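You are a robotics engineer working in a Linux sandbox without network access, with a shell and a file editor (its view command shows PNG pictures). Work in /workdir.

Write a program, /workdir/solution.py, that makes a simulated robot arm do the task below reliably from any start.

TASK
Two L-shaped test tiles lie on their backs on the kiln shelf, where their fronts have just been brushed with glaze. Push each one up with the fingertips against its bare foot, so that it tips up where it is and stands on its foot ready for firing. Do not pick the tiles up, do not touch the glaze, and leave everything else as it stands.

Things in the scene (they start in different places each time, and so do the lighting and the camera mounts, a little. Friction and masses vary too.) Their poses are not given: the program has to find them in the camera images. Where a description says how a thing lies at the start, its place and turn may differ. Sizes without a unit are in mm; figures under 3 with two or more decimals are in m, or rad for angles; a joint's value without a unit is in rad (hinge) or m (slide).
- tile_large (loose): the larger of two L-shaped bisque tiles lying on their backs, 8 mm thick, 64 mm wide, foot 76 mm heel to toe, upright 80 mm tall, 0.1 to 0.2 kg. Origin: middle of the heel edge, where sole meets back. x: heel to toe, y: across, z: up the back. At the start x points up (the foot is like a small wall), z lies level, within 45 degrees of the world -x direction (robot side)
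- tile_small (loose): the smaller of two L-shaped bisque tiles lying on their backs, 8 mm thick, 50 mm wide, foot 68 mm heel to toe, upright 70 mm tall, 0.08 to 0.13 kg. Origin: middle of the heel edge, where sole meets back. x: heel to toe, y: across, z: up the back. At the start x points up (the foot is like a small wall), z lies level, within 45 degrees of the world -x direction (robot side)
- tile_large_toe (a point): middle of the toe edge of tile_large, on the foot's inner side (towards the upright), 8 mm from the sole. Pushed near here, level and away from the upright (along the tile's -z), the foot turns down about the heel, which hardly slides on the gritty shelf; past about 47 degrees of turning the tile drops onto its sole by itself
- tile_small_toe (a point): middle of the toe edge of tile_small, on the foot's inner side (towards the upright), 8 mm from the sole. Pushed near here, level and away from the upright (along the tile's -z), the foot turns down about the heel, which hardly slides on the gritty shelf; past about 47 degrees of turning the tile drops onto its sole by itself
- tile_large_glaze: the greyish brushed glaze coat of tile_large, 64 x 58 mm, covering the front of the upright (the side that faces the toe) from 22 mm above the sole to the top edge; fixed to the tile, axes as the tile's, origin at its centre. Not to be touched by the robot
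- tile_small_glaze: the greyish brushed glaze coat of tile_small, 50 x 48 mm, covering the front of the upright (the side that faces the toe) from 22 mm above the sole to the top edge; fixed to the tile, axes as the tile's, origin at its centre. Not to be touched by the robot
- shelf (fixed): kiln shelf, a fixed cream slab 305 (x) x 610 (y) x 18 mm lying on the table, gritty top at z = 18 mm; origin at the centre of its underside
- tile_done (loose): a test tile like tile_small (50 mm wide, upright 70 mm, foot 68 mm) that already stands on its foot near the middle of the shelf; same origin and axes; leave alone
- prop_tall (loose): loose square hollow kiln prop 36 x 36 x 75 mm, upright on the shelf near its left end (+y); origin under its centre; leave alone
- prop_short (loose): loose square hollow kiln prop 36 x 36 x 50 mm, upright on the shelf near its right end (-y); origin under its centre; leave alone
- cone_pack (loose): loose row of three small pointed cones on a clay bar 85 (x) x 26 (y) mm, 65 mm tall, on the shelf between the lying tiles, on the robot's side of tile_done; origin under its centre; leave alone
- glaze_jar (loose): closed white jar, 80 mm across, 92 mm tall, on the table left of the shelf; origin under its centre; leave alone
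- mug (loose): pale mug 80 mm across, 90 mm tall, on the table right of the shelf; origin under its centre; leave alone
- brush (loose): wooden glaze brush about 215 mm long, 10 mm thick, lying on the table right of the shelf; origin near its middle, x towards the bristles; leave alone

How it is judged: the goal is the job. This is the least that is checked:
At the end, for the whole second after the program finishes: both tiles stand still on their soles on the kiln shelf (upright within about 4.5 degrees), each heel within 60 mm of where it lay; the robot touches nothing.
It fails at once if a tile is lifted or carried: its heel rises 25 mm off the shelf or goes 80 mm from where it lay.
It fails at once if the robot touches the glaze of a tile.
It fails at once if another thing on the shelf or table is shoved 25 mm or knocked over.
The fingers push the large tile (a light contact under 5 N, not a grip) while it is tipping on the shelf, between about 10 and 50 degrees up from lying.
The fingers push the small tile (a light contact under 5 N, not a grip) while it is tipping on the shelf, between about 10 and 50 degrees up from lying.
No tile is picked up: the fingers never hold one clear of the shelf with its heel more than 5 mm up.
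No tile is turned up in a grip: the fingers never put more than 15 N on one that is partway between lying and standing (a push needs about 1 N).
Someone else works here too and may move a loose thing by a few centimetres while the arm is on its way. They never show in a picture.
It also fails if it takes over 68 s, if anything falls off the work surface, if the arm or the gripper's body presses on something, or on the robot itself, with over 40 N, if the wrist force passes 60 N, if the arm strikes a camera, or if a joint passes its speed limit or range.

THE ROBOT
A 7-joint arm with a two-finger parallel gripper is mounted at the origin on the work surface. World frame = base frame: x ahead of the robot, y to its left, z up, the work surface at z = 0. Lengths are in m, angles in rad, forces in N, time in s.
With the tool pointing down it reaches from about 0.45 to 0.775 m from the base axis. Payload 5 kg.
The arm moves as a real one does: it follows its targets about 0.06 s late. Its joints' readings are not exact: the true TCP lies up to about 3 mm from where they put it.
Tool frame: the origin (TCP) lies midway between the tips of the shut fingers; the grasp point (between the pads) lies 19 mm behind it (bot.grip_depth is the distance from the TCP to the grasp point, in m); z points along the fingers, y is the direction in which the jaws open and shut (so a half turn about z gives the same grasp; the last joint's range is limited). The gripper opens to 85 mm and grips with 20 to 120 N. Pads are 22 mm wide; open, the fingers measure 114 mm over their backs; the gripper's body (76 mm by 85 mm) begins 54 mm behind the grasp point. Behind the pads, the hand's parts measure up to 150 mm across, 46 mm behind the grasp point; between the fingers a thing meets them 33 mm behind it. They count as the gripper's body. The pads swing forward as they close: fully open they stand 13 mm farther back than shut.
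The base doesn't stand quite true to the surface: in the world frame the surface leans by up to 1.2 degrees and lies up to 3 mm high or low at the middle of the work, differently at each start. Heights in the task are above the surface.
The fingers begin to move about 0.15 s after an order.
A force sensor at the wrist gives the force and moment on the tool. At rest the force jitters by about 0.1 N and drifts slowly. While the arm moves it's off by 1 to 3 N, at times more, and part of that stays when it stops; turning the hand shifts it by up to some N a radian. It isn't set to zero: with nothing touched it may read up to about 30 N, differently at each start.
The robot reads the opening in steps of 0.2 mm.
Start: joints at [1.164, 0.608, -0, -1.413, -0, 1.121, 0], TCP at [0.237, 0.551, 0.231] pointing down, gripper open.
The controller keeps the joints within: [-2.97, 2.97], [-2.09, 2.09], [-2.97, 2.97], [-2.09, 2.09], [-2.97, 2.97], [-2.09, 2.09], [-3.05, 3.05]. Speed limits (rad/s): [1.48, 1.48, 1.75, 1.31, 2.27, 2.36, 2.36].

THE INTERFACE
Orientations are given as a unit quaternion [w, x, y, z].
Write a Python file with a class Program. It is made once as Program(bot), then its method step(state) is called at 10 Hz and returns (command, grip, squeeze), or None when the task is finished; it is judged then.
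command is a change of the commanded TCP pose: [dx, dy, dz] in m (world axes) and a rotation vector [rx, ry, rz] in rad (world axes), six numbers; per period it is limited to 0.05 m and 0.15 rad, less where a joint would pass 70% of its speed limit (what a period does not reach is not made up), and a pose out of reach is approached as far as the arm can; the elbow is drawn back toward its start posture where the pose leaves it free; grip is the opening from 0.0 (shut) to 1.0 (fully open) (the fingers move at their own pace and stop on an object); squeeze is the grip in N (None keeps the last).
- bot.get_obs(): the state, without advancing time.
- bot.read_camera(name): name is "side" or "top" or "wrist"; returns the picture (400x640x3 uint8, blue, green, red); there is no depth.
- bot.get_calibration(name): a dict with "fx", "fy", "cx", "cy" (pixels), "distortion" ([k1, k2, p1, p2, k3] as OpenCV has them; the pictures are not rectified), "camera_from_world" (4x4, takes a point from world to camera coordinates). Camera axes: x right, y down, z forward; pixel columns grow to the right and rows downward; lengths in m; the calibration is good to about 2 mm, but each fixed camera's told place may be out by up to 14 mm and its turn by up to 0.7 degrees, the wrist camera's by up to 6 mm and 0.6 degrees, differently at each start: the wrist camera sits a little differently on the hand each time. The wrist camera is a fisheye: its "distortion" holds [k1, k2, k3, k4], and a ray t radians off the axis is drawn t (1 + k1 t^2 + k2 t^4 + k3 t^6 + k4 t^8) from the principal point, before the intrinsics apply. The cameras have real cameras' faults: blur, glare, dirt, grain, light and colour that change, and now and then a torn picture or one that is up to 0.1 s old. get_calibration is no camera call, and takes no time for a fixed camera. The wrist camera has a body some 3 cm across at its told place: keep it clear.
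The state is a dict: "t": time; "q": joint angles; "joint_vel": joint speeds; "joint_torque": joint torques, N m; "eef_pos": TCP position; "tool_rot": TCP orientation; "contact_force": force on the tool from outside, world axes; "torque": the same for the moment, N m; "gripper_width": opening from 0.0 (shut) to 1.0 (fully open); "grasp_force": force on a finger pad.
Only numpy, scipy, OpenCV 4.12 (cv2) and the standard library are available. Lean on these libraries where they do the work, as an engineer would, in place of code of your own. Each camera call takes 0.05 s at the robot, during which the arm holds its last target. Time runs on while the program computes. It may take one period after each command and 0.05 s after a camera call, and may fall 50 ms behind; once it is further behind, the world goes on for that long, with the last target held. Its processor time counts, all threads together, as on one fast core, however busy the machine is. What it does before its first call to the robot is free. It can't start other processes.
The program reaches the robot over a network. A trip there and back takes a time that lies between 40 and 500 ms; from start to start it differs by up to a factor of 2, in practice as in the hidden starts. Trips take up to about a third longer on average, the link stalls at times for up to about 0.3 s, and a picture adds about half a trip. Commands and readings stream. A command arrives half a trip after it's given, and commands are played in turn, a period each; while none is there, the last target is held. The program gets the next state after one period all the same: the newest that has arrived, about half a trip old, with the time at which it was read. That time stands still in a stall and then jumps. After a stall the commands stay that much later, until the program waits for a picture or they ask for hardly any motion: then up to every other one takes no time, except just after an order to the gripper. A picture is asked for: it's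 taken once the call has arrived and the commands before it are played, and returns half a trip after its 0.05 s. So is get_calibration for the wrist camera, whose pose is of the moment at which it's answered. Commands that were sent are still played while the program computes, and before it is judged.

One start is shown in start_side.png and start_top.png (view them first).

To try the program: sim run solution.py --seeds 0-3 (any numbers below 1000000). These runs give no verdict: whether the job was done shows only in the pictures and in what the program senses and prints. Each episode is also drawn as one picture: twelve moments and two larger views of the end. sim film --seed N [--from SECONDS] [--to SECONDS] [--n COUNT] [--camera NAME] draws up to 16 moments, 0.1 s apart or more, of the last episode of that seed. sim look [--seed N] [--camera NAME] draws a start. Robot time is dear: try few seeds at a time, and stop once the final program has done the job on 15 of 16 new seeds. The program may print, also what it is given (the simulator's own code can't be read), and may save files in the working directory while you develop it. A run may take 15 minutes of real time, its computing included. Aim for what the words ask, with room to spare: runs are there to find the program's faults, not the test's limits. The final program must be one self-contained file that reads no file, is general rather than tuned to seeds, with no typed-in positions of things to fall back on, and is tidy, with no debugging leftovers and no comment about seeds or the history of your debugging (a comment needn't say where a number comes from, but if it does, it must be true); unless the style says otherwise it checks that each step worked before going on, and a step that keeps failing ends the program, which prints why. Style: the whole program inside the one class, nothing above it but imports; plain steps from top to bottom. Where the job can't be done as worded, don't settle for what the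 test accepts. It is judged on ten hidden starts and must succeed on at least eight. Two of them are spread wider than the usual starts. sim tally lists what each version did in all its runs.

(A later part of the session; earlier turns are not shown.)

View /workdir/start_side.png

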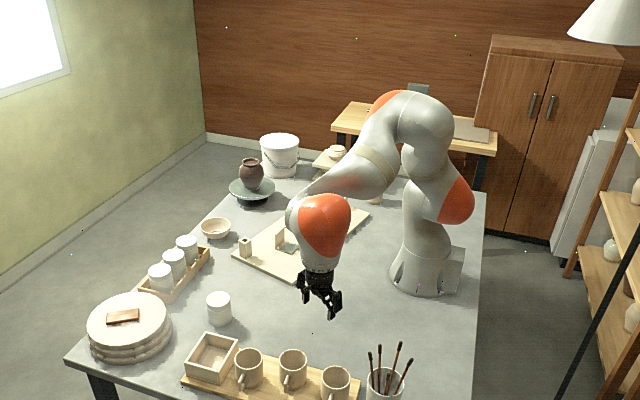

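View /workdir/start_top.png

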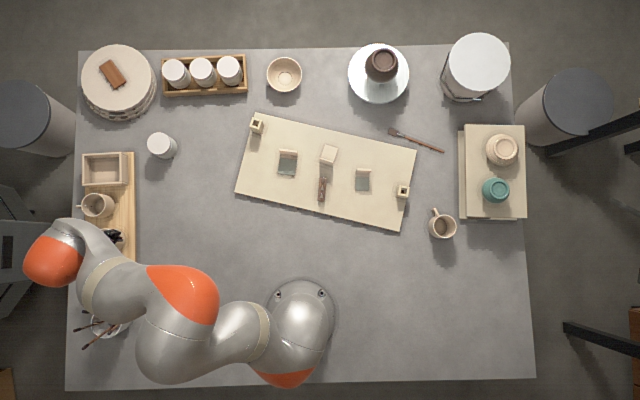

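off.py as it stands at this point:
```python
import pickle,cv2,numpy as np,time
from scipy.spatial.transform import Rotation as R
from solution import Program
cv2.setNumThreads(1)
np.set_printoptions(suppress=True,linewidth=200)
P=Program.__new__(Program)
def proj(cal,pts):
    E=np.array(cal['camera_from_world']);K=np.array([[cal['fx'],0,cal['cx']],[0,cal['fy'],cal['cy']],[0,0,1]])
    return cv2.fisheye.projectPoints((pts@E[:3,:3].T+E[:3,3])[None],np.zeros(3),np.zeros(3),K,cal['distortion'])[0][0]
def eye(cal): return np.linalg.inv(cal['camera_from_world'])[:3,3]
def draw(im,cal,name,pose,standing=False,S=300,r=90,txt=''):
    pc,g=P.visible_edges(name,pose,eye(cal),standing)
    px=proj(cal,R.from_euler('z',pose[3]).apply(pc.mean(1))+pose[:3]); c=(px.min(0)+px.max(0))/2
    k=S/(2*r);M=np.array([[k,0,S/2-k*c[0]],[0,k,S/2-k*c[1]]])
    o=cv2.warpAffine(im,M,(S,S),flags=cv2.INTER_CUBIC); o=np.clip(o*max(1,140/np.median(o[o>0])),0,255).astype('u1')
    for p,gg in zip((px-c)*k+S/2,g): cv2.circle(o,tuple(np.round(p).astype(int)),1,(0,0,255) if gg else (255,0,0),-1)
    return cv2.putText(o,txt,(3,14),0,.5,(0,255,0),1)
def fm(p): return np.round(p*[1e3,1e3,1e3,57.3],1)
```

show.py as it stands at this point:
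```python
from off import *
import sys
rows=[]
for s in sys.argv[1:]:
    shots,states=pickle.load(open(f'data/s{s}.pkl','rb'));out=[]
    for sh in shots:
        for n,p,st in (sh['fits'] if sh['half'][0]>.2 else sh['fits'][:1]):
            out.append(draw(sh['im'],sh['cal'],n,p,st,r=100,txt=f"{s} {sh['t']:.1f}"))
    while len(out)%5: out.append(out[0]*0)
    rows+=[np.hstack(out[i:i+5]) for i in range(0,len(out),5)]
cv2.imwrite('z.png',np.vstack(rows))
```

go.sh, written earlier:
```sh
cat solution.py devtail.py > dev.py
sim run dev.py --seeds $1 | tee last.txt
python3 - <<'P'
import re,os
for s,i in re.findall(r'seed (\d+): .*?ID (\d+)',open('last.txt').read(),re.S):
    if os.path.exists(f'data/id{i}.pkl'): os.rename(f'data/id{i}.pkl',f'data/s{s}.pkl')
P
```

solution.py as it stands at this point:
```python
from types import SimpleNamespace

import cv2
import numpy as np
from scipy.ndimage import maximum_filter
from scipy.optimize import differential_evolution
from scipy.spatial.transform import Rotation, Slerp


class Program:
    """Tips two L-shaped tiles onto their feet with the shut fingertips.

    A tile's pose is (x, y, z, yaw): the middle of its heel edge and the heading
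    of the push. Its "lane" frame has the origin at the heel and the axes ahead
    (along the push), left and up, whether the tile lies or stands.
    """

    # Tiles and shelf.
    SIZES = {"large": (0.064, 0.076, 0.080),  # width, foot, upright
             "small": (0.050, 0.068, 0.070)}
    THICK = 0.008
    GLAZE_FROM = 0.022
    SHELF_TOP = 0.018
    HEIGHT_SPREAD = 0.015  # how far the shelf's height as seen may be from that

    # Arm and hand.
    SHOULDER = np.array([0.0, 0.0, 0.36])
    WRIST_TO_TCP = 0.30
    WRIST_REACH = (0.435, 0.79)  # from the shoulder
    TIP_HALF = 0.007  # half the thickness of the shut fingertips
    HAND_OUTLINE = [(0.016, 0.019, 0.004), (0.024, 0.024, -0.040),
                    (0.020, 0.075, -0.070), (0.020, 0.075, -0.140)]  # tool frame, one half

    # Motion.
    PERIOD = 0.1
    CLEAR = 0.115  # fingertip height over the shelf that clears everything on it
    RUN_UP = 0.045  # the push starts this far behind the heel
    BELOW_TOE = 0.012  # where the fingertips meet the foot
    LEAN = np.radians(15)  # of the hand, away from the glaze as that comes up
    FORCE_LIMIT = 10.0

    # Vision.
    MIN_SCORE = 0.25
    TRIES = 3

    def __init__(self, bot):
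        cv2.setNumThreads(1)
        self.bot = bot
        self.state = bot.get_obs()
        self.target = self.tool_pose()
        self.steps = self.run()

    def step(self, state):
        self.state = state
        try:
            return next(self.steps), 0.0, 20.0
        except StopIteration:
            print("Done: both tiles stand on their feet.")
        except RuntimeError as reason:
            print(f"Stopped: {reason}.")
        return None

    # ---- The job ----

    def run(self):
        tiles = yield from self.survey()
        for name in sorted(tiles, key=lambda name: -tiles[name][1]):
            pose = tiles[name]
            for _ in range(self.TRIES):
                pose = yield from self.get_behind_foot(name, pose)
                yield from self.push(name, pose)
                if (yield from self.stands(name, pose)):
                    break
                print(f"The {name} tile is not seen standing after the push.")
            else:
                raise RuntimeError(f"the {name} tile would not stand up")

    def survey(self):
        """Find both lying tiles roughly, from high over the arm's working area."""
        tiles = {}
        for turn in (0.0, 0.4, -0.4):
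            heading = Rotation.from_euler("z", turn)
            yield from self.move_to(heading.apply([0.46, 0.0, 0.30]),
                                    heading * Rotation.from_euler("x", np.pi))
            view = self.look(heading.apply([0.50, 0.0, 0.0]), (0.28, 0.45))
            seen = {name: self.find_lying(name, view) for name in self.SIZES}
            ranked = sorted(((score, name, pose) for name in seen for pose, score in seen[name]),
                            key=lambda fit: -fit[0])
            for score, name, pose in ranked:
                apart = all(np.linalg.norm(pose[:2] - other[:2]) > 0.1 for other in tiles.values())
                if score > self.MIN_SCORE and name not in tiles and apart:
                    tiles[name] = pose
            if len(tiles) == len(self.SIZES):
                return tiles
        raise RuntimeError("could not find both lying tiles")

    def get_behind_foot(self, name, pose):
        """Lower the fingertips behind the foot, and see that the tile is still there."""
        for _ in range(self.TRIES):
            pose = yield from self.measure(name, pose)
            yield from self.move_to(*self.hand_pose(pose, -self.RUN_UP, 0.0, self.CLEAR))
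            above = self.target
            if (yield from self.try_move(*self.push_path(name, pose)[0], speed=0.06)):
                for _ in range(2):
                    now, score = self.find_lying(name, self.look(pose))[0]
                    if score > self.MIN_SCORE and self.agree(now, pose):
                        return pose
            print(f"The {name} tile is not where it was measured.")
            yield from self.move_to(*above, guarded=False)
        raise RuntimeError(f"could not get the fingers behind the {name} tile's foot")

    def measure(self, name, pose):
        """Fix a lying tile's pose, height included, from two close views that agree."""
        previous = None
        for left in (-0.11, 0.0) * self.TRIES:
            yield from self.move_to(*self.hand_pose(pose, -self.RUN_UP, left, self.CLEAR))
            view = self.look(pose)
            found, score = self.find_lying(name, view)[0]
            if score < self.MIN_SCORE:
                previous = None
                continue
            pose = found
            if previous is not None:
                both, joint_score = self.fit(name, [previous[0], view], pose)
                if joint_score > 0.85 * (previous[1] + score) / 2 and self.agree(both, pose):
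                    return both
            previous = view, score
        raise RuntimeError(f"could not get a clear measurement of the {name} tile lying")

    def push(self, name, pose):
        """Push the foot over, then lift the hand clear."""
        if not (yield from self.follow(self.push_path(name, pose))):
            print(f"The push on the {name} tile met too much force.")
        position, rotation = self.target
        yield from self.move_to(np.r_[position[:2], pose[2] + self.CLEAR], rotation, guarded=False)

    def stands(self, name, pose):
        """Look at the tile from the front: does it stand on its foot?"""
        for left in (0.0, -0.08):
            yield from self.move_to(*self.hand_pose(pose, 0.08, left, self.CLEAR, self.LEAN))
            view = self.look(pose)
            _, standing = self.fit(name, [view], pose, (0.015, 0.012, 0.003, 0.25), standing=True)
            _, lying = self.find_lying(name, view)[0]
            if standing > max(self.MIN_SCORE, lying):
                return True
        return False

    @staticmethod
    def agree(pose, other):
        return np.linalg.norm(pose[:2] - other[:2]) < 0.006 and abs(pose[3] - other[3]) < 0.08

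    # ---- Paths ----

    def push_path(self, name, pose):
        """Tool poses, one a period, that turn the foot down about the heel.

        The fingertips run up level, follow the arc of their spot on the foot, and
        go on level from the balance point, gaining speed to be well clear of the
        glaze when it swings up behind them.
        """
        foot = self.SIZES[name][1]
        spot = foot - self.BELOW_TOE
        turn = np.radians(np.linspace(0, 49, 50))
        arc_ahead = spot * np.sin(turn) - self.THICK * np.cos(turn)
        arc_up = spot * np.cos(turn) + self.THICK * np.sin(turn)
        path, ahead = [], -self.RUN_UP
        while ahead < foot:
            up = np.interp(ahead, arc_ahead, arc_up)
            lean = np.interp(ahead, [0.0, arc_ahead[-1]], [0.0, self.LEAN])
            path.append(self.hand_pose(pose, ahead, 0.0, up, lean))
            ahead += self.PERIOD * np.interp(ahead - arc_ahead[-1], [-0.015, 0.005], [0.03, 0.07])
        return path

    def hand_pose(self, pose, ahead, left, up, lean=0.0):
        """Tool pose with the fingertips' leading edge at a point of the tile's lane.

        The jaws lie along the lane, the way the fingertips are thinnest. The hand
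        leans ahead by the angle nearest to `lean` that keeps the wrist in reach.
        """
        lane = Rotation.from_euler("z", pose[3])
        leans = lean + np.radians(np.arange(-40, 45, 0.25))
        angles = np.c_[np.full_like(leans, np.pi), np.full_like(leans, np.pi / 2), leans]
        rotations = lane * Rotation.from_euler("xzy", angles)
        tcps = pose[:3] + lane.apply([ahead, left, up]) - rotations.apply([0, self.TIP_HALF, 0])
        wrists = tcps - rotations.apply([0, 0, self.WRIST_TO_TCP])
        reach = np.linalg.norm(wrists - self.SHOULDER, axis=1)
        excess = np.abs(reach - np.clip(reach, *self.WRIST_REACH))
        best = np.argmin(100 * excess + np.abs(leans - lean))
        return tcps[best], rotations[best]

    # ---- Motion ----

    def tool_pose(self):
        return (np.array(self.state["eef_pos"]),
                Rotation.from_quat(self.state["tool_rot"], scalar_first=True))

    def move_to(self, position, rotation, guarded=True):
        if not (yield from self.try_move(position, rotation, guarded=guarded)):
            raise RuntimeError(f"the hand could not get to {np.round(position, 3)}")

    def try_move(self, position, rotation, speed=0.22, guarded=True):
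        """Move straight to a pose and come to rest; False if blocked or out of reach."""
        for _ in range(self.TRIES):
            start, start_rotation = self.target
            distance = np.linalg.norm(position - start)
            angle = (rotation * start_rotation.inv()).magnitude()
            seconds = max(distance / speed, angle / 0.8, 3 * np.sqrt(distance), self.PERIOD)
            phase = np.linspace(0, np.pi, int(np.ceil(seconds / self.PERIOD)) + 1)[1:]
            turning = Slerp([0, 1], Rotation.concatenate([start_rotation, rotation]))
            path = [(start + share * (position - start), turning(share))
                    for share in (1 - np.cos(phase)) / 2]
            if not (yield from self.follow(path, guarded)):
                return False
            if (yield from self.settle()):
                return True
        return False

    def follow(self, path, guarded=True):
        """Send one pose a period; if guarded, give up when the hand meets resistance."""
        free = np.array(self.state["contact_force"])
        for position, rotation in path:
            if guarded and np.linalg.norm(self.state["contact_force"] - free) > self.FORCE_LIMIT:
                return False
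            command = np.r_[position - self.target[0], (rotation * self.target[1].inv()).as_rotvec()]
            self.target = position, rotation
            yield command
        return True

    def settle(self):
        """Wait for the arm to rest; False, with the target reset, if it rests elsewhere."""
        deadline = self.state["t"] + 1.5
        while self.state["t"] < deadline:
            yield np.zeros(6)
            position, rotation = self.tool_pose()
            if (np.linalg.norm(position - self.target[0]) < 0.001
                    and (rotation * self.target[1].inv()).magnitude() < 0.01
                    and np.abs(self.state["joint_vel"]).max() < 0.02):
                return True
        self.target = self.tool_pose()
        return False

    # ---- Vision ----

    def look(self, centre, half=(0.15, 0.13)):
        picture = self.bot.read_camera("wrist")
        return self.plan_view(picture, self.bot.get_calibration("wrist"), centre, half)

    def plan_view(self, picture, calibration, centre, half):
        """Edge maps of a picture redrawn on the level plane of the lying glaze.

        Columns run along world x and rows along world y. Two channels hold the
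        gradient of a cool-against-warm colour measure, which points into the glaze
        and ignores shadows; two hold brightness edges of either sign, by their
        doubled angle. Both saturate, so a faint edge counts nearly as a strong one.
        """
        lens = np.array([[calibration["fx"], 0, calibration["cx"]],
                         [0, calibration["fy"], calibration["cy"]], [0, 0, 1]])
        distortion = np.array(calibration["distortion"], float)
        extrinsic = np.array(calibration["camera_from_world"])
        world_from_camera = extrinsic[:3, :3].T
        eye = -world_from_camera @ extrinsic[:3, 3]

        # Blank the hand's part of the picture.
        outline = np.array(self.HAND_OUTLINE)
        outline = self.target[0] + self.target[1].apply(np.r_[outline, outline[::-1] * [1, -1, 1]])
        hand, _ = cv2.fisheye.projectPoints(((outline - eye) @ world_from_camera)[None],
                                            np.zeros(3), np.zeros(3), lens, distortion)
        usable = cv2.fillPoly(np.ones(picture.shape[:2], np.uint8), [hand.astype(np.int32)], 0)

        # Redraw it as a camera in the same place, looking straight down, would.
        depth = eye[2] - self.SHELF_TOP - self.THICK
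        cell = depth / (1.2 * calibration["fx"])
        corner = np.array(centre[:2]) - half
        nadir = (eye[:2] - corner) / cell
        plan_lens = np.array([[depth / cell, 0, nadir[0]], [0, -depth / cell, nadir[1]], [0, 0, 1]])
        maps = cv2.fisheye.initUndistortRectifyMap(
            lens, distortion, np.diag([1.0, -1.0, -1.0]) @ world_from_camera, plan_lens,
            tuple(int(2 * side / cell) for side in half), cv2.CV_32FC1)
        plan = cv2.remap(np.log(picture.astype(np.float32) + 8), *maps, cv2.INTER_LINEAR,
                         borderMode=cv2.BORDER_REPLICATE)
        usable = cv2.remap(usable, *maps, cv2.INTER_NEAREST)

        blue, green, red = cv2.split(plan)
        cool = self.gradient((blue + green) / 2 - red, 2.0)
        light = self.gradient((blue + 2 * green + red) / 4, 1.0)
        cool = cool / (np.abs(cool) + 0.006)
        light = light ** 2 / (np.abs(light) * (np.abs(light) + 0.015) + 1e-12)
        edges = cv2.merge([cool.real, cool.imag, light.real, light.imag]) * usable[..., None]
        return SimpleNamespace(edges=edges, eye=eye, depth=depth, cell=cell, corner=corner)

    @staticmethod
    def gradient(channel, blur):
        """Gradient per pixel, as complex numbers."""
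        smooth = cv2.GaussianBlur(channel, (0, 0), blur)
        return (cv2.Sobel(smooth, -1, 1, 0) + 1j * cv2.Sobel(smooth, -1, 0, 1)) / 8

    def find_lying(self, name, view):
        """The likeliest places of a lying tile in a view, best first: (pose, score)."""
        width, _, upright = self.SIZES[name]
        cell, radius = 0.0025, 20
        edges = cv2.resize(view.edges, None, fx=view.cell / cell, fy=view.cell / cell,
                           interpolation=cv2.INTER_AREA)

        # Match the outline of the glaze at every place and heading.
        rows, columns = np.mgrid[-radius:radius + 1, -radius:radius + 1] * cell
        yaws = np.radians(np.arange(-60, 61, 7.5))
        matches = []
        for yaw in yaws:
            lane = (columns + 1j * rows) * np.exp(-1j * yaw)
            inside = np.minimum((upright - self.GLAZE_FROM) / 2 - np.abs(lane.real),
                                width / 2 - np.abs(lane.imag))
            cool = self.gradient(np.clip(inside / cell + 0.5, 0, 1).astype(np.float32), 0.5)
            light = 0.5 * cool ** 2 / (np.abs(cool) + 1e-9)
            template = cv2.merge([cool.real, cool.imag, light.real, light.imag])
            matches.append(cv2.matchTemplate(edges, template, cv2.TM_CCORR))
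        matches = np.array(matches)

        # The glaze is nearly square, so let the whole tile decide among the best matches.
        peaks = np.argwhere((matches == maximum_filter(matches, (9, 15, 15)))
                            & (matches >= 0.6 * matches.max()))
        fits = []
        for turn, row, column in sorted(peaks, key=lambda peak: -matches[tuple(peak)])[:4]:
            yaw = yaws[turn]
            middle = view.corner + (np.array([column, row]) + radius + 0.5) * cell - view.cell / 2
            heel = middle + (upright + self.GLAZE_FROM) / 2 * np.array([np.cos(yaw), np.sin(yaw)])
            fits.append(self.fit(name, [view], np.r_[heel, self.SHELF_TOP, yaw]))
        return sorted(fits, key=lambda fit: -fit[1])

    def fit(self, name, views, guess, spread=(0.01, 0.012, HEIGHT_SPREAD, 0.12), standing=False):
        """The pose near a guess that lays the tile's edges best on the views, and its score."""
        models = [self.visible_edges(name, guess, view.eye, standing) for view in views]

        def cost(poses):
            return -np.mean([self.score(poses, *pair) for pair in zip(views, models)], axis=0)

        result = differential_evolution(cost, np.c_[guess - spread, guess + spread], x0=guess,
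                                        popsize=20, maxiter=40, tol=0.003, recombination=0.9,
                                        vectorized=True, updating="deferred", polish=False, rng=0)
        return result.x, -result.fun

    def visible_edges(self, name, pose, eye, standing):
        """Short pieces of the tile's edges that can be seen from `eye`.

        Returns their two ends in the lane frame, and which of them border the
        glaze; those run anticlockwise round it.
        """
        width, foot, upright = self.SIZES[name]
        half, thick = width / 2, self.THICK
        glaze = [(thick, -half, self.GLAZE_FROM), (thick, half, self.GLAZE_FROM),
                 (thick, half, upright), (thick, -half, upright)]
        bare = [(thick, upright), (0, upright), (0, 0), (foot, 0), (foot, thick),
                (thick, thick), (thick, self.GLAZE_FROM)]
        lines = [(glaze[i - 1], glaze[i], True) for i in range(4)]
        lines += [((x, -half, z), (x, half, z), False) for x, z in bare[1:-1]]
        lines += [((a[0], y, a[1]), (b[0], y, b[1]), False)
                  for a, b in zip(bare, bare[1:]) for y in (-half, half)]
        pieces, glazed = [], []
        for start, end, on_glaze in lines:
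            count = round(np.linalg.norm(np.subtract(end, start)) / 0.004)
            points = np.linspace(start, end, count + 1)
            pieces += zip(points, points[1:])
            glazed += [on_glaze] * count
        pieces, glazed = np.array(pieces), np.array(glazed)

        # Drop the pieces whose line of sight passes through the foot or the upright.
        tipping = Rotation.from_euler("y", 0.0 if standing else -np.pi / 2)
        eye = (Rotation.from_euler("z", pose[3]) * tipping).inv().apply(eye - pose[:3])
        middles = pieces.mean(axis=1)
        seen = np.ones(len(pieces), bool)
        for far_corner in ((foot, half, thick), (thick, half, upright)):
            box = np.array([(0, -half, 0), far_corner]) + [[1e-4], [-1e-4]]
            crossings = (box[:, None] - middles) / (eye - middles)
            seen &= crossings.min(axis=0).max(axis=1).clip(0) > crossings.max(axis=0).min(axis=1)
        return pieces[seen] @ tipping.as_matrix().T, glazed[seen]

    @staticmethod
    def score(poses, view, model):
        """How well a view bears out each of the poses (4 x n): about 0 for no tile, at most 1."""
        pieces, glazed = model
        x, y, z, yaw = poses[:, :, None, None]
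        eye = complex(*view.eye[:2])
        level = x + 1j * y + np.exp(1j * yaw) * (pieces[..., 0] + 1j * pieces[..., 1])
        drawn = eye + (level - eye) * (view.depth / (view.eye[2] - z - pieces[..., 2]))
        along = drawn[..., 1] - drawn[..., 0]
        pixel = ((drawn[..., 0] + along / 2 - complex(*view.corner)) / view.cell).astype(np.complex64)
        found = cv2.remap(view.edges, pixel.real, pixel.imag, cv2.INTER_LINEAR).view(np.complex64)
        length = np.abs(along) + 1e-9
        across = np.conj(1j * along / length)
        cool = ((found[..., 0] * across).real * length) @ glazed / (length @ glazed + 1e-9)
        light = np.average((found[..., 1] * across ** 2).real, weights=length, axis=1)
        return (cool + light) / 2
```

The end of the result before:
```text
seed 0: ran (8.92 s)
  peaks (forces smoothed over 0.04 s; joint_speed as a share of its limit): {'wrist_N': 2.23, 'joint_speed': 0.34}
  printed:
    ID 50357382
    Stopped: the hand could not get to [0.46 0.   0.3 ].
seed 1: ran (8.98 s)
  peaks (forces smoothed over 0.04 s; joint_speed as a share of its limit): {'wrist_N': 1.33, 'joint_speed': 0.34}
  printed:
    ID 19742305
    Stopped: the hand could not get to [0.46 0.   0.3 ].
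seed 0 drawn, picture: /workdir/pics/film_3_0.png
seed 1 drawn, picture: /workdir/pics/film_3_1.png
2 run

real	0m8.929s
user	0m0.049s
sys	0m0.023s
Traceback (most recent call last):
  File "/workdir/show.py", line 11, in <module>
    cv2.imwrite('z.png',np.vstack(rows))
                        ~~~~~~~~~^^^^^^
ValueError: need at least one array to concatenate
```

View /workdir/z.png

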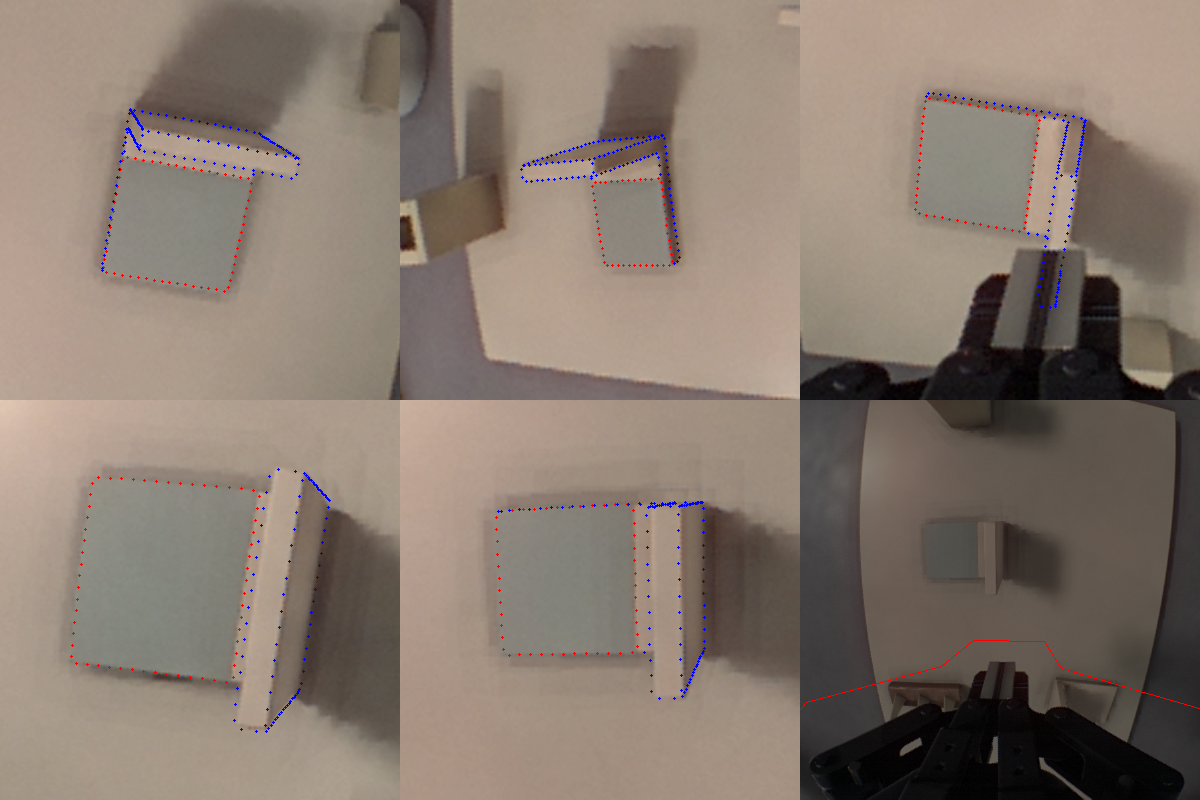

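```bash
cd /workdir; python3 -c "
from off import *
sh,st=pickle.load(open('data/s1.pkl','rb'))
for s,t,_ in st[24:44]+st[-3:]: print(round(s['t'],2),((s['eef_pos']-t)*1e3).round(2),s['joint_vel'].round(3),s['q'].round(2))"
```

```text
2.33 [-12.93  32.25  -3.99] [-0.387  0.097 -0.1    0.171  0.057  0.09  -0.096] [ 0.47  0.21 -0.38 -1.84  0.09  1.11 -0.07]
2.44 [-9.49 23.68 -2.93] [-0.333  0.097 -0.056  0.161  0.05   0.078 -0.067] [ 0.43  0.22 -0.39 -1.82  0.09  1.12 -0.08]
2.54 [-7.2  17.92 -2.23] [-0.305  0.084  0.004  0.142  0.03   0.064 -0.041] [ 0.39  0.23 -0.4  -1.8   0.1   1.13 -0.09]
2.64 [-4.8  11.95 -1.48] [-0.259  0.064  0.042  0.111  0.013  0.048 -0.015] [ 0.37  0.24 -0.39 -1.79  0.1   1.13 -0.09]
2.74 [-2.34  5.79 -0.72] [-0.202  0.04   0.077  0.073 -0.003  0.031  0.003] [ 0.34  0.25 -0.39 -1.78  0.1   1.14 -0.09]
2.84 [-0.59  1.45 -0.18] [-0.134  0.01   0.099  0.029 -0.02   0.01   0.019] [ 0.33  0.25 -0.38 -1.78  0.1   1.14 -0.09]
2.94 [-0.    0.01  0.  ] [-0.112 -0.005  0.121  0.006 -0.032 -0.     0.029] [ 0.31  0.25 -0.37 -1.77  0.1   1.14 -0.09]
3.04 [ 0.03 -0.03  0.  ] [-0.101 -0.008  0.122 -0.001 -0.036 -0.     0.032] [ 0.3   0.25 -0.36 -1.77  0.09  1.14 -0.08]
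3.13 [ 0.01 -0.    0.01] [-0.099 -0.009  0.119 -0.001 -0.032 -0.003  0.029] [ 0.29  0.25 -0.35 -1.77  0.09  1.14 -0.08]
3.25 [ 0.01 -0.    0.01] [-0.095 -0.008  0.114  0.    -0.033 -0.001  0.027] [ 0.28  0.25 -0.33 -1.77  0.09  1.14 -0.08]
3.34 [ 0.    0.01 -0.  ] [-0.092 -0.007  0.11  -0.    -0.031 -0.003  0.028] [ 0.27  0.24 -0.32 -1.77  0.08  1.14 -0.08]
3.44 [0.01 0.01 0.  ] [-0.088 -0.007  0.106 -0.    -0.029 -0.003  0.026] [ 0.26  0.24 -0.31 -1.77  0.08  1.14 -0.07]
3.54 [0.   0.01 0.  ] [-0.086 -0.005  0.102 -0.001 -0.029 -0.002  0.025] [ 0.25  0.24 -0.3  -1.77  0.08  1.14 -0.07]
3.64 [0.01 0.01 0.  ] [-0.082 -0.007  0.101  0.001 -0.028 -0.001  0.024] [ 0.25  0.24 -0.29 -1.77  0.08  1.14 -0.07]
3.74 [ 0.    0.01 -0.  ] [-0.081 -0.004  0.097 -0.001 -0.026 -0.002  0.023] [ 0.24  0.24 -0.28 -1.77  0.07  1.14 -0.07]
3.83 [-0.   -0.01 -0.  ] [-0.078 -0.006  0.094  0.    -0.025 -0.003  0.024] [ 0.23  0.24 -0.27 -1.77  0.07  1.14 -0.06]
3.94 [-0.   -0.01  0.  ] [-0.075 -0.005  0.089 -0.    -0.024 -0.001  0.023] [ 0.22  0.24 -0.26 -1.77  0.07  1.14 -0.06]
4.05 [0.01 0.   0.01] [-0.073 -0.004  0.086  0.001 -0.022 -0.     0.022] [ 0.21  0.24 -0.25 -1.77  0.07  1.14 -0.06]
4.12 [ 0.   -0.01  0.01] [-0.072 -0.003  0.084 -0.    -0.024 -0.001  0.019] [ 0.21  0.24 -0.25 -1.77  0.06  1.14 -0.06]
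4.24 [ 0. -0. -0.] [-0.069 -0.003  0.081 -0.002 -0.02  -0.001  0.018] [ 0.2   0.24 -0.24 -1.77  0.06  1.14 -0.05]
7.34 [ 0.  0. -0.] [-0.023 -0.001  0.027 -0.    -0.007  0.001  0.006] [ 0.07  0.23 -0.08 -1.77  0.02  1.13 -0.02]
7.44 [ 0.    0.01 -0.01] [-0.022 -0.     0.025 -0.001 -0.008  0.002  0.005] [ 0.07  0.23 -0.08 -1.77  0.02  1.13 -0.02]
7.54 [ 0.01 -0.    0.01] [-0.022 -0.001  0.026  0.    -0.007  0.     0.006] [ 0.06  0.23 -0.07 -1.77  0.02  1.13 -0.02]
```

```bash
cd /workdir; python3 - <<'E'
s=open('solution.py').read()
old=s[s.index("        while self.state[\"t\"] < deadline:"):s.index("        self.target = self.tool_pose()\n        return False")]
new='''        while self.state["t"] < deadline:
            position, rotation = self.tool_pose()
            yield np.zeros(6)
            if (np.linalg.norm(position - self.target[0]) < 0.0006
                    and (rotation * self.target[1].inv()).magnitude() < 0.004):
                return True
'''
open('solution.py','w').write(s.replace(old,new))
E
bash go.sh 0-1; python3 show.py 0 1
```

View /workdir/z.png

```text
seed 0: ran (37.06 s, 2.83 s of it while the program computed)
  peaks (forces smoothed over 0.04 s; joint_speed as a share of its limit): {'wrist_N': 5.06, 'joint_speed': 0.69}
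  printed:
    ID 50357382
    3.1 large [545.3   1.9   3.   13.6] [0.42, 0.25, 0.23, 0.22]
    3.1 small [543.5   6.7  13.2  13.1] [0.68, 0.42]
    6.0 large [548.   -5.9   3.   13.3] [0.4, 0.27, 0.25, 0.23]
    6.0 small [545.1   4.7  13.9  13.4] [0.62, 0.39]
    11.0 small [549.1   3.5  18.4  12.6] [0.69]
    13.0 small [549.6   3.5  19.9  13.2] [0.68]
         joint [549.2   3.4  20.1  12.9] 0.67
    15.4 small [550.1   3.3  18.6  13.1] [0.43]
         STAND [550.6   2.2  19.1  13.2] 0.51
    21.1 small [637.7  20.6  11.6  12.9] [0.38, 0.2]
    24.0 large [ 578.1 -174.5   10.9   37.6] [0.14, 0.14, 0.14, 0.13]
    26.3 large [ 581.8 -235.5   30.1  -53.1] [0.18, 0.17, 0.14, 0.14]
    28.4 large [ 544.5 -261.7   17.8  -54.1] [0.16, 0.13, 0.12, 0.11]
    30.6 large [ 582.  -235.2   30.4  -52.9] [0.17, 0.17, 0.16, 0.14]
    32.8 large [ 543.2 -263.8   27.4  -56.1] [0.15, 0.14, 0.14, 0.14]
    35.0 large [ 582.1 -235.2   30.5  -53.2] [0.18, 0.16, 0.14, 0.13]
    Stopped: could not get a clear measurement of the large tile lying.
seed 1: ran (29.49 s, 1.52 s of it while the program computed)
  peaks (forces smoothed over 0.04 s; joint_speed as a share of its limit): {'wrist_N': 1.77, 'joint_speed': 0.61}
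  printed:
    ID 19742305
    3.0 large [536.6 -69.   10.4  -9.4] [0.64, 0.38]
    3.0 small [5.366e+02 2.620e+02 1.350e+01 1.000e-01] [0.61, 0.46]
    6.3 small [ 5.371e+02  2.530e+02  1.550e+01 -4.000e-01] [0.66]
    8.0 small [ 5.380e+02  2.536e+02  1.670e+01 -3.000e-01] [0.65]
         joint [ 5.374e+02  2.530e+02  1.540e+01 -4.000e-01] 0.63
    10.0 small [538.  253.5  17.2  -0. ] [0.43]
         STAND [538.7 252.8  15.6  -0.9] 0.39
    15.4 small [ 6.271e+02  2.479e+02  4.400e+00 -2.000e-01] [0.35]
    18.3 large [534.4 -73.7  16.8  -9. ] [0.65]
    20.0 large [535.2 -73.5  17.9  -9.1] [0.53]
         joint [534.7 -73.8  17.   -9.2] 0.57
    21.9 large [535.3 -73.4  17.5  -9.1] [0.42]
         STAND [536.6 -76.2  15.3  -9. ] 0.38
    27.5 large [632.2 -93.8   6.2  -9.2] [0.29, 0.16, 0.15, 0.11]
    Done: both tiles stand on their feet.
seed 0 drawn, picture: /workdir/pics/film_5_0.png
seed 1 drawn, picture: /workdir/pics/film_5_1.png
2 run
```

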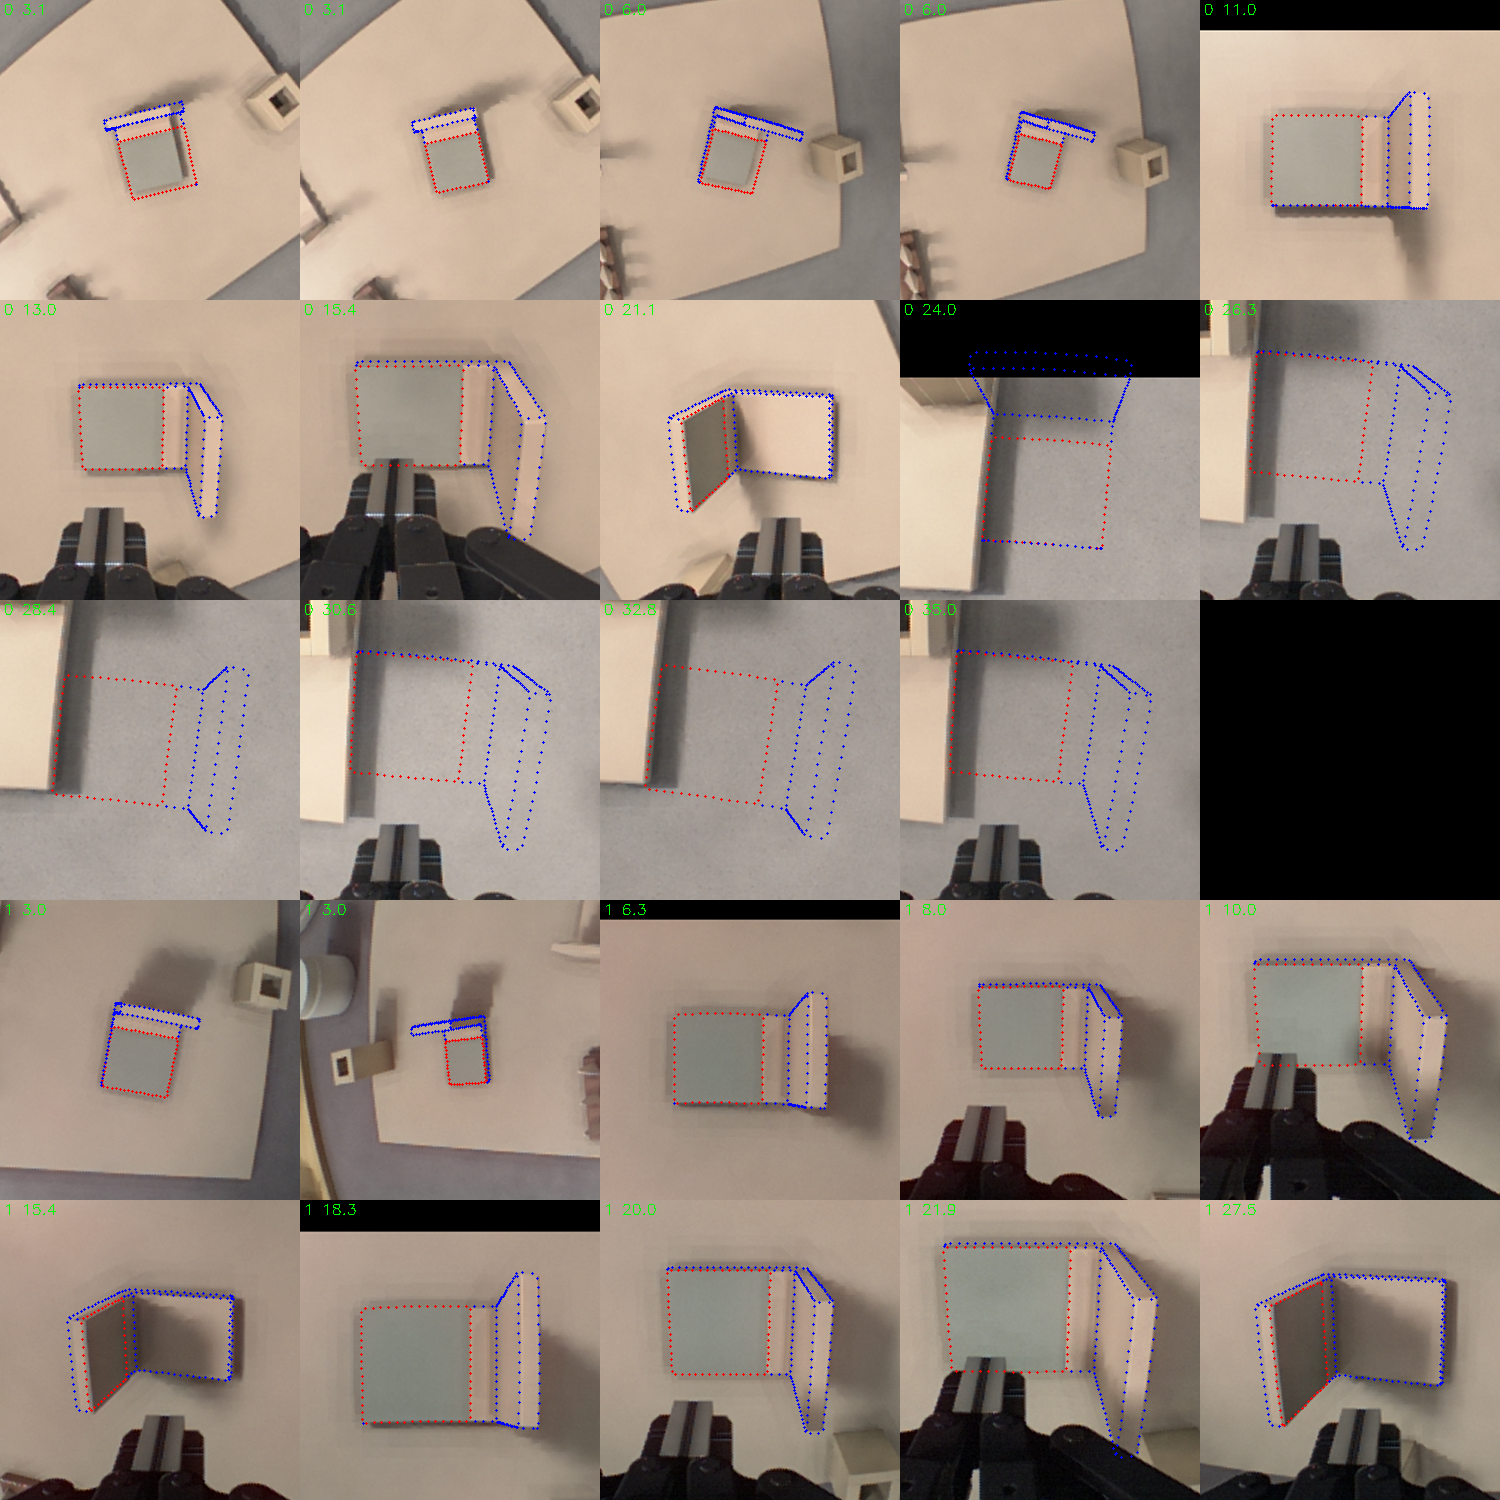

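```bash
cd /workdir; cat > t2.py <<'E'
from off import *
shots,st=pickle.load(open('data/s0.pkl','rb'));o=[];e=[]
for sh in shots[:2]:
    P.target=(sh['target'][0],R.from_quat(sh['target'][1]))
    v=P.plan_view(sh['im'],sh['cal'],sh['centre'],sh['half'])
    o.append(sh['im']); e.append(cv2.resize((np.rot90(v.edges[...,:3])[:,::-1]*127+128).astype('u1'),(640,400)))
cv2.imwrite('z.png',np.vstack([np.hstack(o),np.hstack(e)]))
E
python3 t2.py
```

View /workdir/z.png

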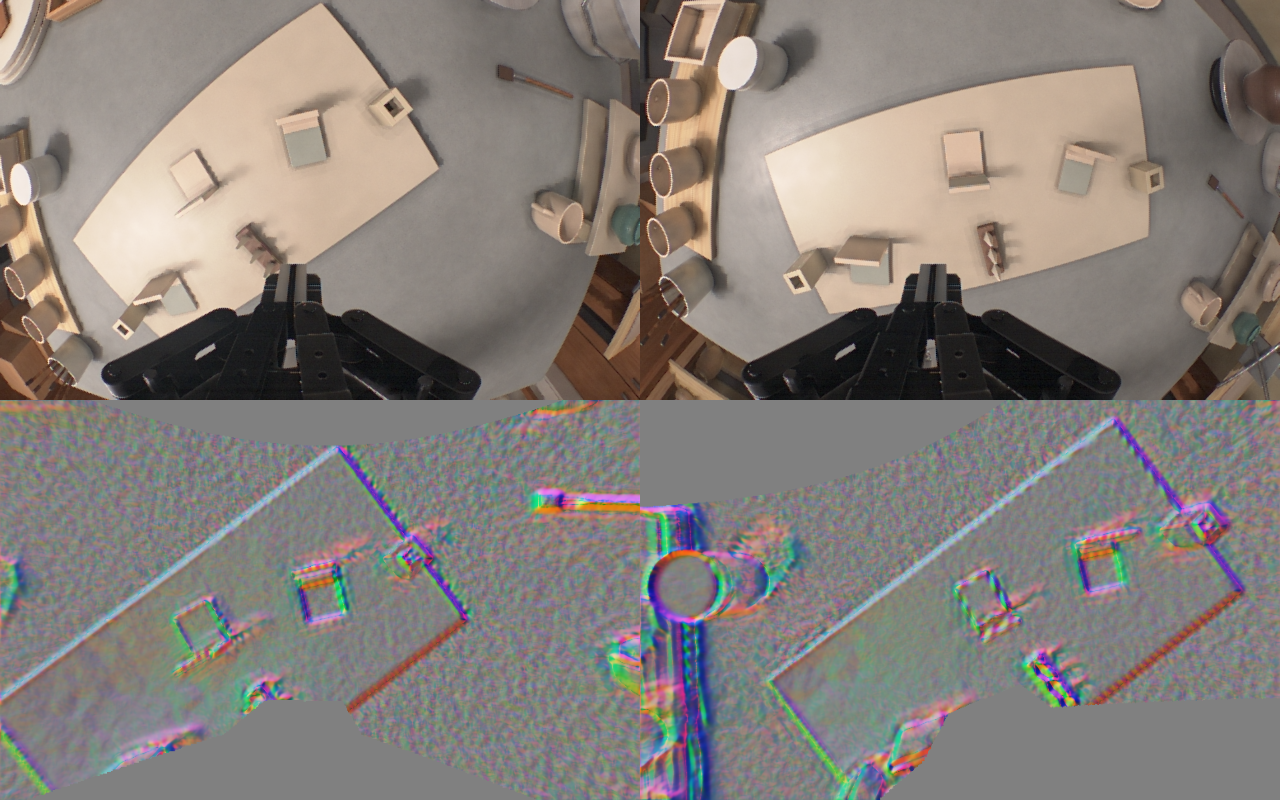

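```bash
cd /workdir; cat > t3.py <<'E'
from off import *
from multiprocessing import Pool
cal=pickle.load(open('data/probe.pkl','rb'))[0]['cal']
cv2.fisheye.initUndistortRectifyMap=cv2.initUndistortRectifyMap
cv2.fisheye.projectPoints=lambda *a:(np.zeros((1,8,2)),0)
P.target=(np.zeros(3),R.identity())
def f(s):
    v=P.plan_view(cv2.imread(f'tops/{s}.png'),cal,(.48,.05),(.3,.5))
    return [s]+[x for n in P.SIZES for p,sc in P.find_lying(n,v)[:1] for x in (*fm(p)[[0,1,3]],np.hypot(*p[:2])*1e3,sc*100)]
print(np.array(Pool(4).map(f,range(40))).round().astype(int))
E
python3 t3.py
```

```text
[[   0  288  290   16  409   50  281  279   16  396   48]
 [   1  520  -53   -9  522   54  526  283    3  598   51]
 [   2  494  -45  -13  496   58  421  260   -6  495   55]
 [   3  465 -202  -42  507   57  460 -205  -43  504   55]
 [   4  466   89    3  474   47  463   84    2  471   57]
 [   5  568  209  -47  605   52  493  -57  -36  497   58]
 [   6  538  245   10  592   52  662  -63   51  665   49]
 [   7  565  -27   18  566   59  547  302  -21  625   56]
 [   8  559  280  -10  625   58  494  -20  -22  494   58]
 [   9  581  134  -67  597   34  600  192   21  630   30]
 [  10  527 -104   14  538   57  587  139  -22  603   54]
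 [  11  387  301  -19  491   42  382  292  -20  481   33]
 [  12  576  -11  -26  576   55  532  254    2  589   55]
 [  13  638   -1  -22  638   60  514  270   30  580   53]
 [  14  538   83  -10  545   54  528   87  -12  535   47]
 [  15  544   48  -18  546   55  499 -207   15  540   52]
 [  16  391  -34   32  392   57  398  223   18  456   56]
 [  17  544  200    4  580   58  559 -128    6  574   57]
 [  18  569   11  -33  569   45  556   11  -34  556   47]
 [  19  443  311  -11  541   57  380   24  -18  381   55]
 [  20  588  194   19  620   52  534  -84  -34  540   52]
 [  21  365  256   -6  445   58  503  -32   34  504   56]
 [  22  413  198   38  458   59  471 -130  -16  488   51]
 [  23  524 -167  -36  550   41  613  146  -28  630   45]
 [  24  530  -21   -6  531   52  520  -25   -6  521   52]
 [  25  463 -120   37  478   53  376  167   43  411   54]
 [  26  464  211   -7  510   55  536 -102    9  545   56]
 [  27  488  -99   -2  498   57  432  191   -6  473   56]
 [  28  485  -40   49  486   58  477  -38   52  478   57]
 [  29  535 -130    9  550   57  524 -137    6  542   50]
 [  30  582  281  -22  646   58  586  -40   15  588   58]
 [  31  566 -131   -5  581   56  467  140   51  487   53]
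 [  32  599  150    5  617   56  565 -181   -3  593   55]
 [  33  589 -105    9  598   56  577  205  -23  613   57]
 [  34  502  250   15  561   58  497  251   16  557   54]
 [  35  374  158   39  406   58  359   98  -48  372   50]
 [  36  474 -214   13  520   58  586   92  -20  593   56]
 [  37  405    9  -56  405   30  407  221   46  463   32]
 [  38  530   13  -24  530   55  383 -228  -55  446   52]
 [  39  426  111  -12  440   46  490 -185   22  523   46]]
```

```bash
cd /workdir; cat > t4.py <<'E'
from off import *
shots,st=pickle.load(open('data/s0.pkl','rb'))
g=lambda a:cv2.resize((255*(a/255.)**.55).astype('u1'),None,fx=6,fy=6,interpolation=cv2.INTER_CUBIC)
a=cv2.imread('wr/0.png');b=shots[2]['im']
cv2.imwrite('z.png',np.hstack([g(a[255:355,130:230]),g(b[250:350,245:345]),g(a[255:355,360:460])]))
sh=shots[2];r=R.from_quat(sh['target'][1]);print(r.inv().apply(eye(sh['cal'])-sh['target'][0]))
for p in [(11,-7,0),(11,7,0),(11,7,-37.5),(11,42.5,-13),(11,-42.5,-13),(-11,42.5,-13),(-11,-42.5,-13)]: print(p,proj(sh['cal'],sh['target'][0]+r.apply(np.array([p])/1e3)))
E
python3 t4.py; sim film --seed 1 --from 11.5 --to 14.0 --n 16 --camera wrist
```

View /workdir/z.png

```text
[ 0.08086637  0.01178871 -0.1424069 ]
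(11, -7, 0) [[275.11749853 252.76821418]]
(11, 7, 0) [[301.50956565 252.96952564]]
(11, 7, -37.5) [[299.05820825 292.3071924 ]]
(11, 42.5, -13) [[372.60094881 263.90099265]]
(11, -42.5, -13) [[204.28063898 262.2634144 ]]
(-11, 42.5, -13) [[368.63650541 300.11670469]]
(-11, -42.5, -13) [[210.6441736  297.72325442]]
picture: /workdir/pics/part_0_1.png
```

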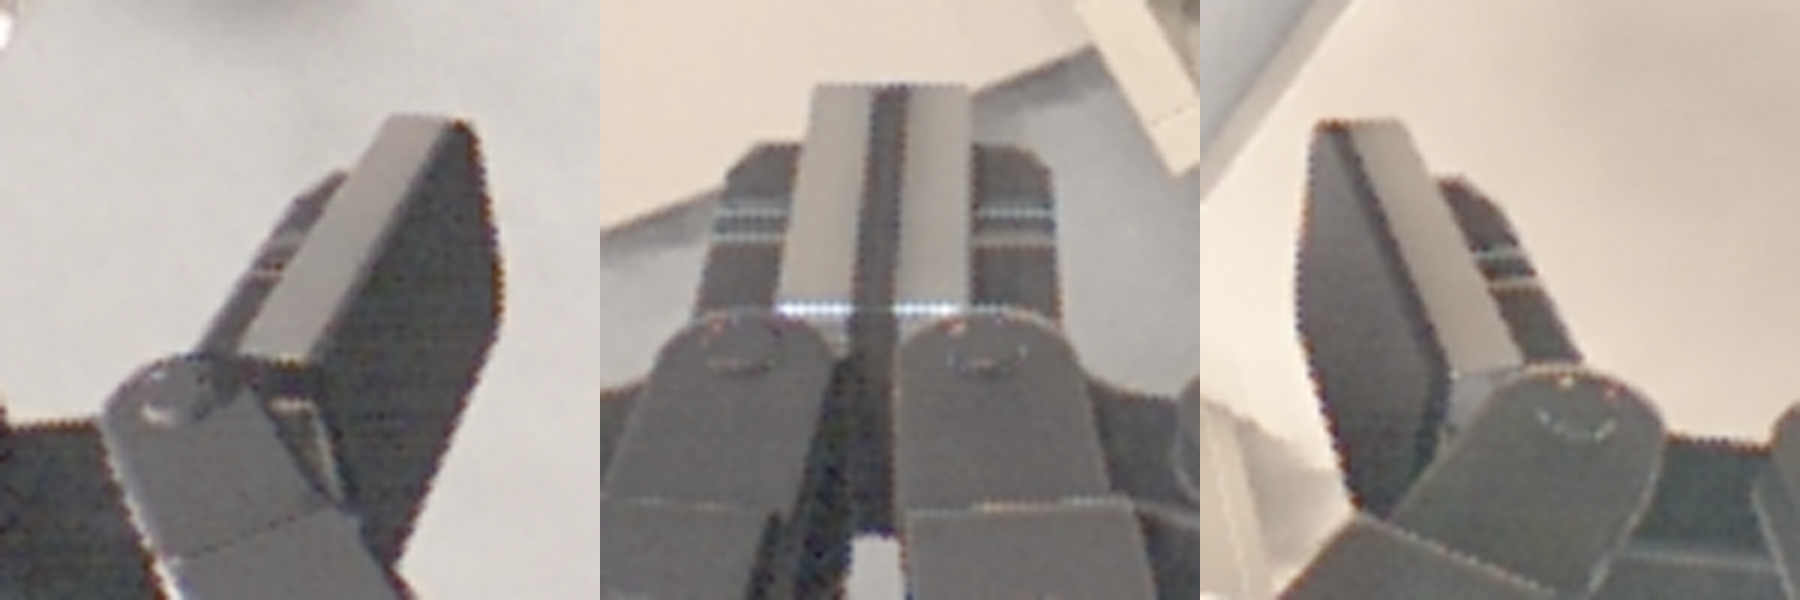

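```bash
cd /workdir; cat > t5.py <<'E'
from off import *
from scipy.optimize import least_squares
shots,st=pickle.load(open('data/s0.pkl','rb'))
sh=shots[2];r=R.from_quat(sh['target'][1])
pr=lambda p:proj(sh['cal'],sh['target'][0]+r.apply(np.array(p)/1e3))
L=lambda x,y:(130+x/6-.5,255+y/6-.5);M=lambda x,y:(245+(x-600)/6-.5,250+y/6-.5);Rr=lambda x,y:(360+(x-1200)/6-.5,255+y/6-.5)
obs=np.array([L(470,120),Rr(1314,120),L(503,315),Rr(1297,325),M(891,85),M(873,308)])
pts=np.array([(11,-42.5,-13),(11,42.5,-13),(-11,-42.5,-13),(-11,42.5,-13),(11,0,0),(11,0,-37.5)])
s=least_squares(lambda d:(pr(pts-d)-obs).ravel(),np.zeros(3));d=s.x;print('cam offset',d,s.fun.round(1))
for nm,o in dict(pad=[M(813,87),M(970,85),L(388,115),Rr(1403,120)],shoulder_top=[M(762,146),M(1025,146),L(335,173),Rr(1458,177)],shoulder=[M(725,180),M(1050,175),L(295,198),Rr(1500,215)]).items():
    s=least_squares(lambda p:(pr(np.array([(p[0],-p[1],p[2]),p,(p[0],-p[1]-42.5,p[2]-13),(p[0],p[1]+42.5,p[2]-13)])-d)-o).ravel(),[10,10,0.]);print(nm,s.x.round(1),s.fun.round(1))
def e(im):
    g=P.gradient(np.log(im.mean(2).astype('f4')+5),1.);m=np.abs(g);return (m/(m+.05)).astype('f4')
a=e(cv2.imread('wr/0.png'));D=[]
for k in range(40):
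    b=e(cv2.imread(f'wr/{k}.png'));o=[];q=[]
    for x,i in((175,0),(370,1)):
        _,v,_,l=cv2.minMaxLoc(cv2.matchTemplate(b[238:345,x-30:x+75],a[268:315,x:x+45],cv2.TM_CCOEFF_NORMED));o.append(obs[i]+l-30);q.append(v)
    if min(q)>.4: D.append(least_squares(lambda d:(pr(pts[:2]-d)-o).ravel(),np.zeros(3)).x)
D=np.array(D);print(len(D),D.mean(0),D.std(0),D.min(0),D.max(0))
E
python3 t5.py
```

View /workdir/pics/part_0_1.png

```text
cam offset [ 3.51222535 -2.86475195  3.77533143] [ 0.4 -2.4  0.5 -0.9  1.4  0.2 -1.2  0.6  0.5 -1.5 -1.1  3.3]
pad [11.5  6.7 -2.7] [ 0.1 -0.3  0.1  0.2  0.1 -0.4  0.1  0.5]
shoulder_top [ 7.3 11.2 -5.8] [-0.3 -0.4 -0.2 -0.1  0.3 -0.6  0.2  1. ]
shoulder [  6.9  13.5 -10.3] [ 0.4 -1.   0.3  0.4 -0.1  0.4 -0.   0.2]
40 [ 1.62631568 -0.53066397  2.69812974] [2.91929497 2.30462671 2.64240401] [-4.78912996 -5.06219247 -2.05908999] [6.12801628 4.68127205 7.1627059 ]
```

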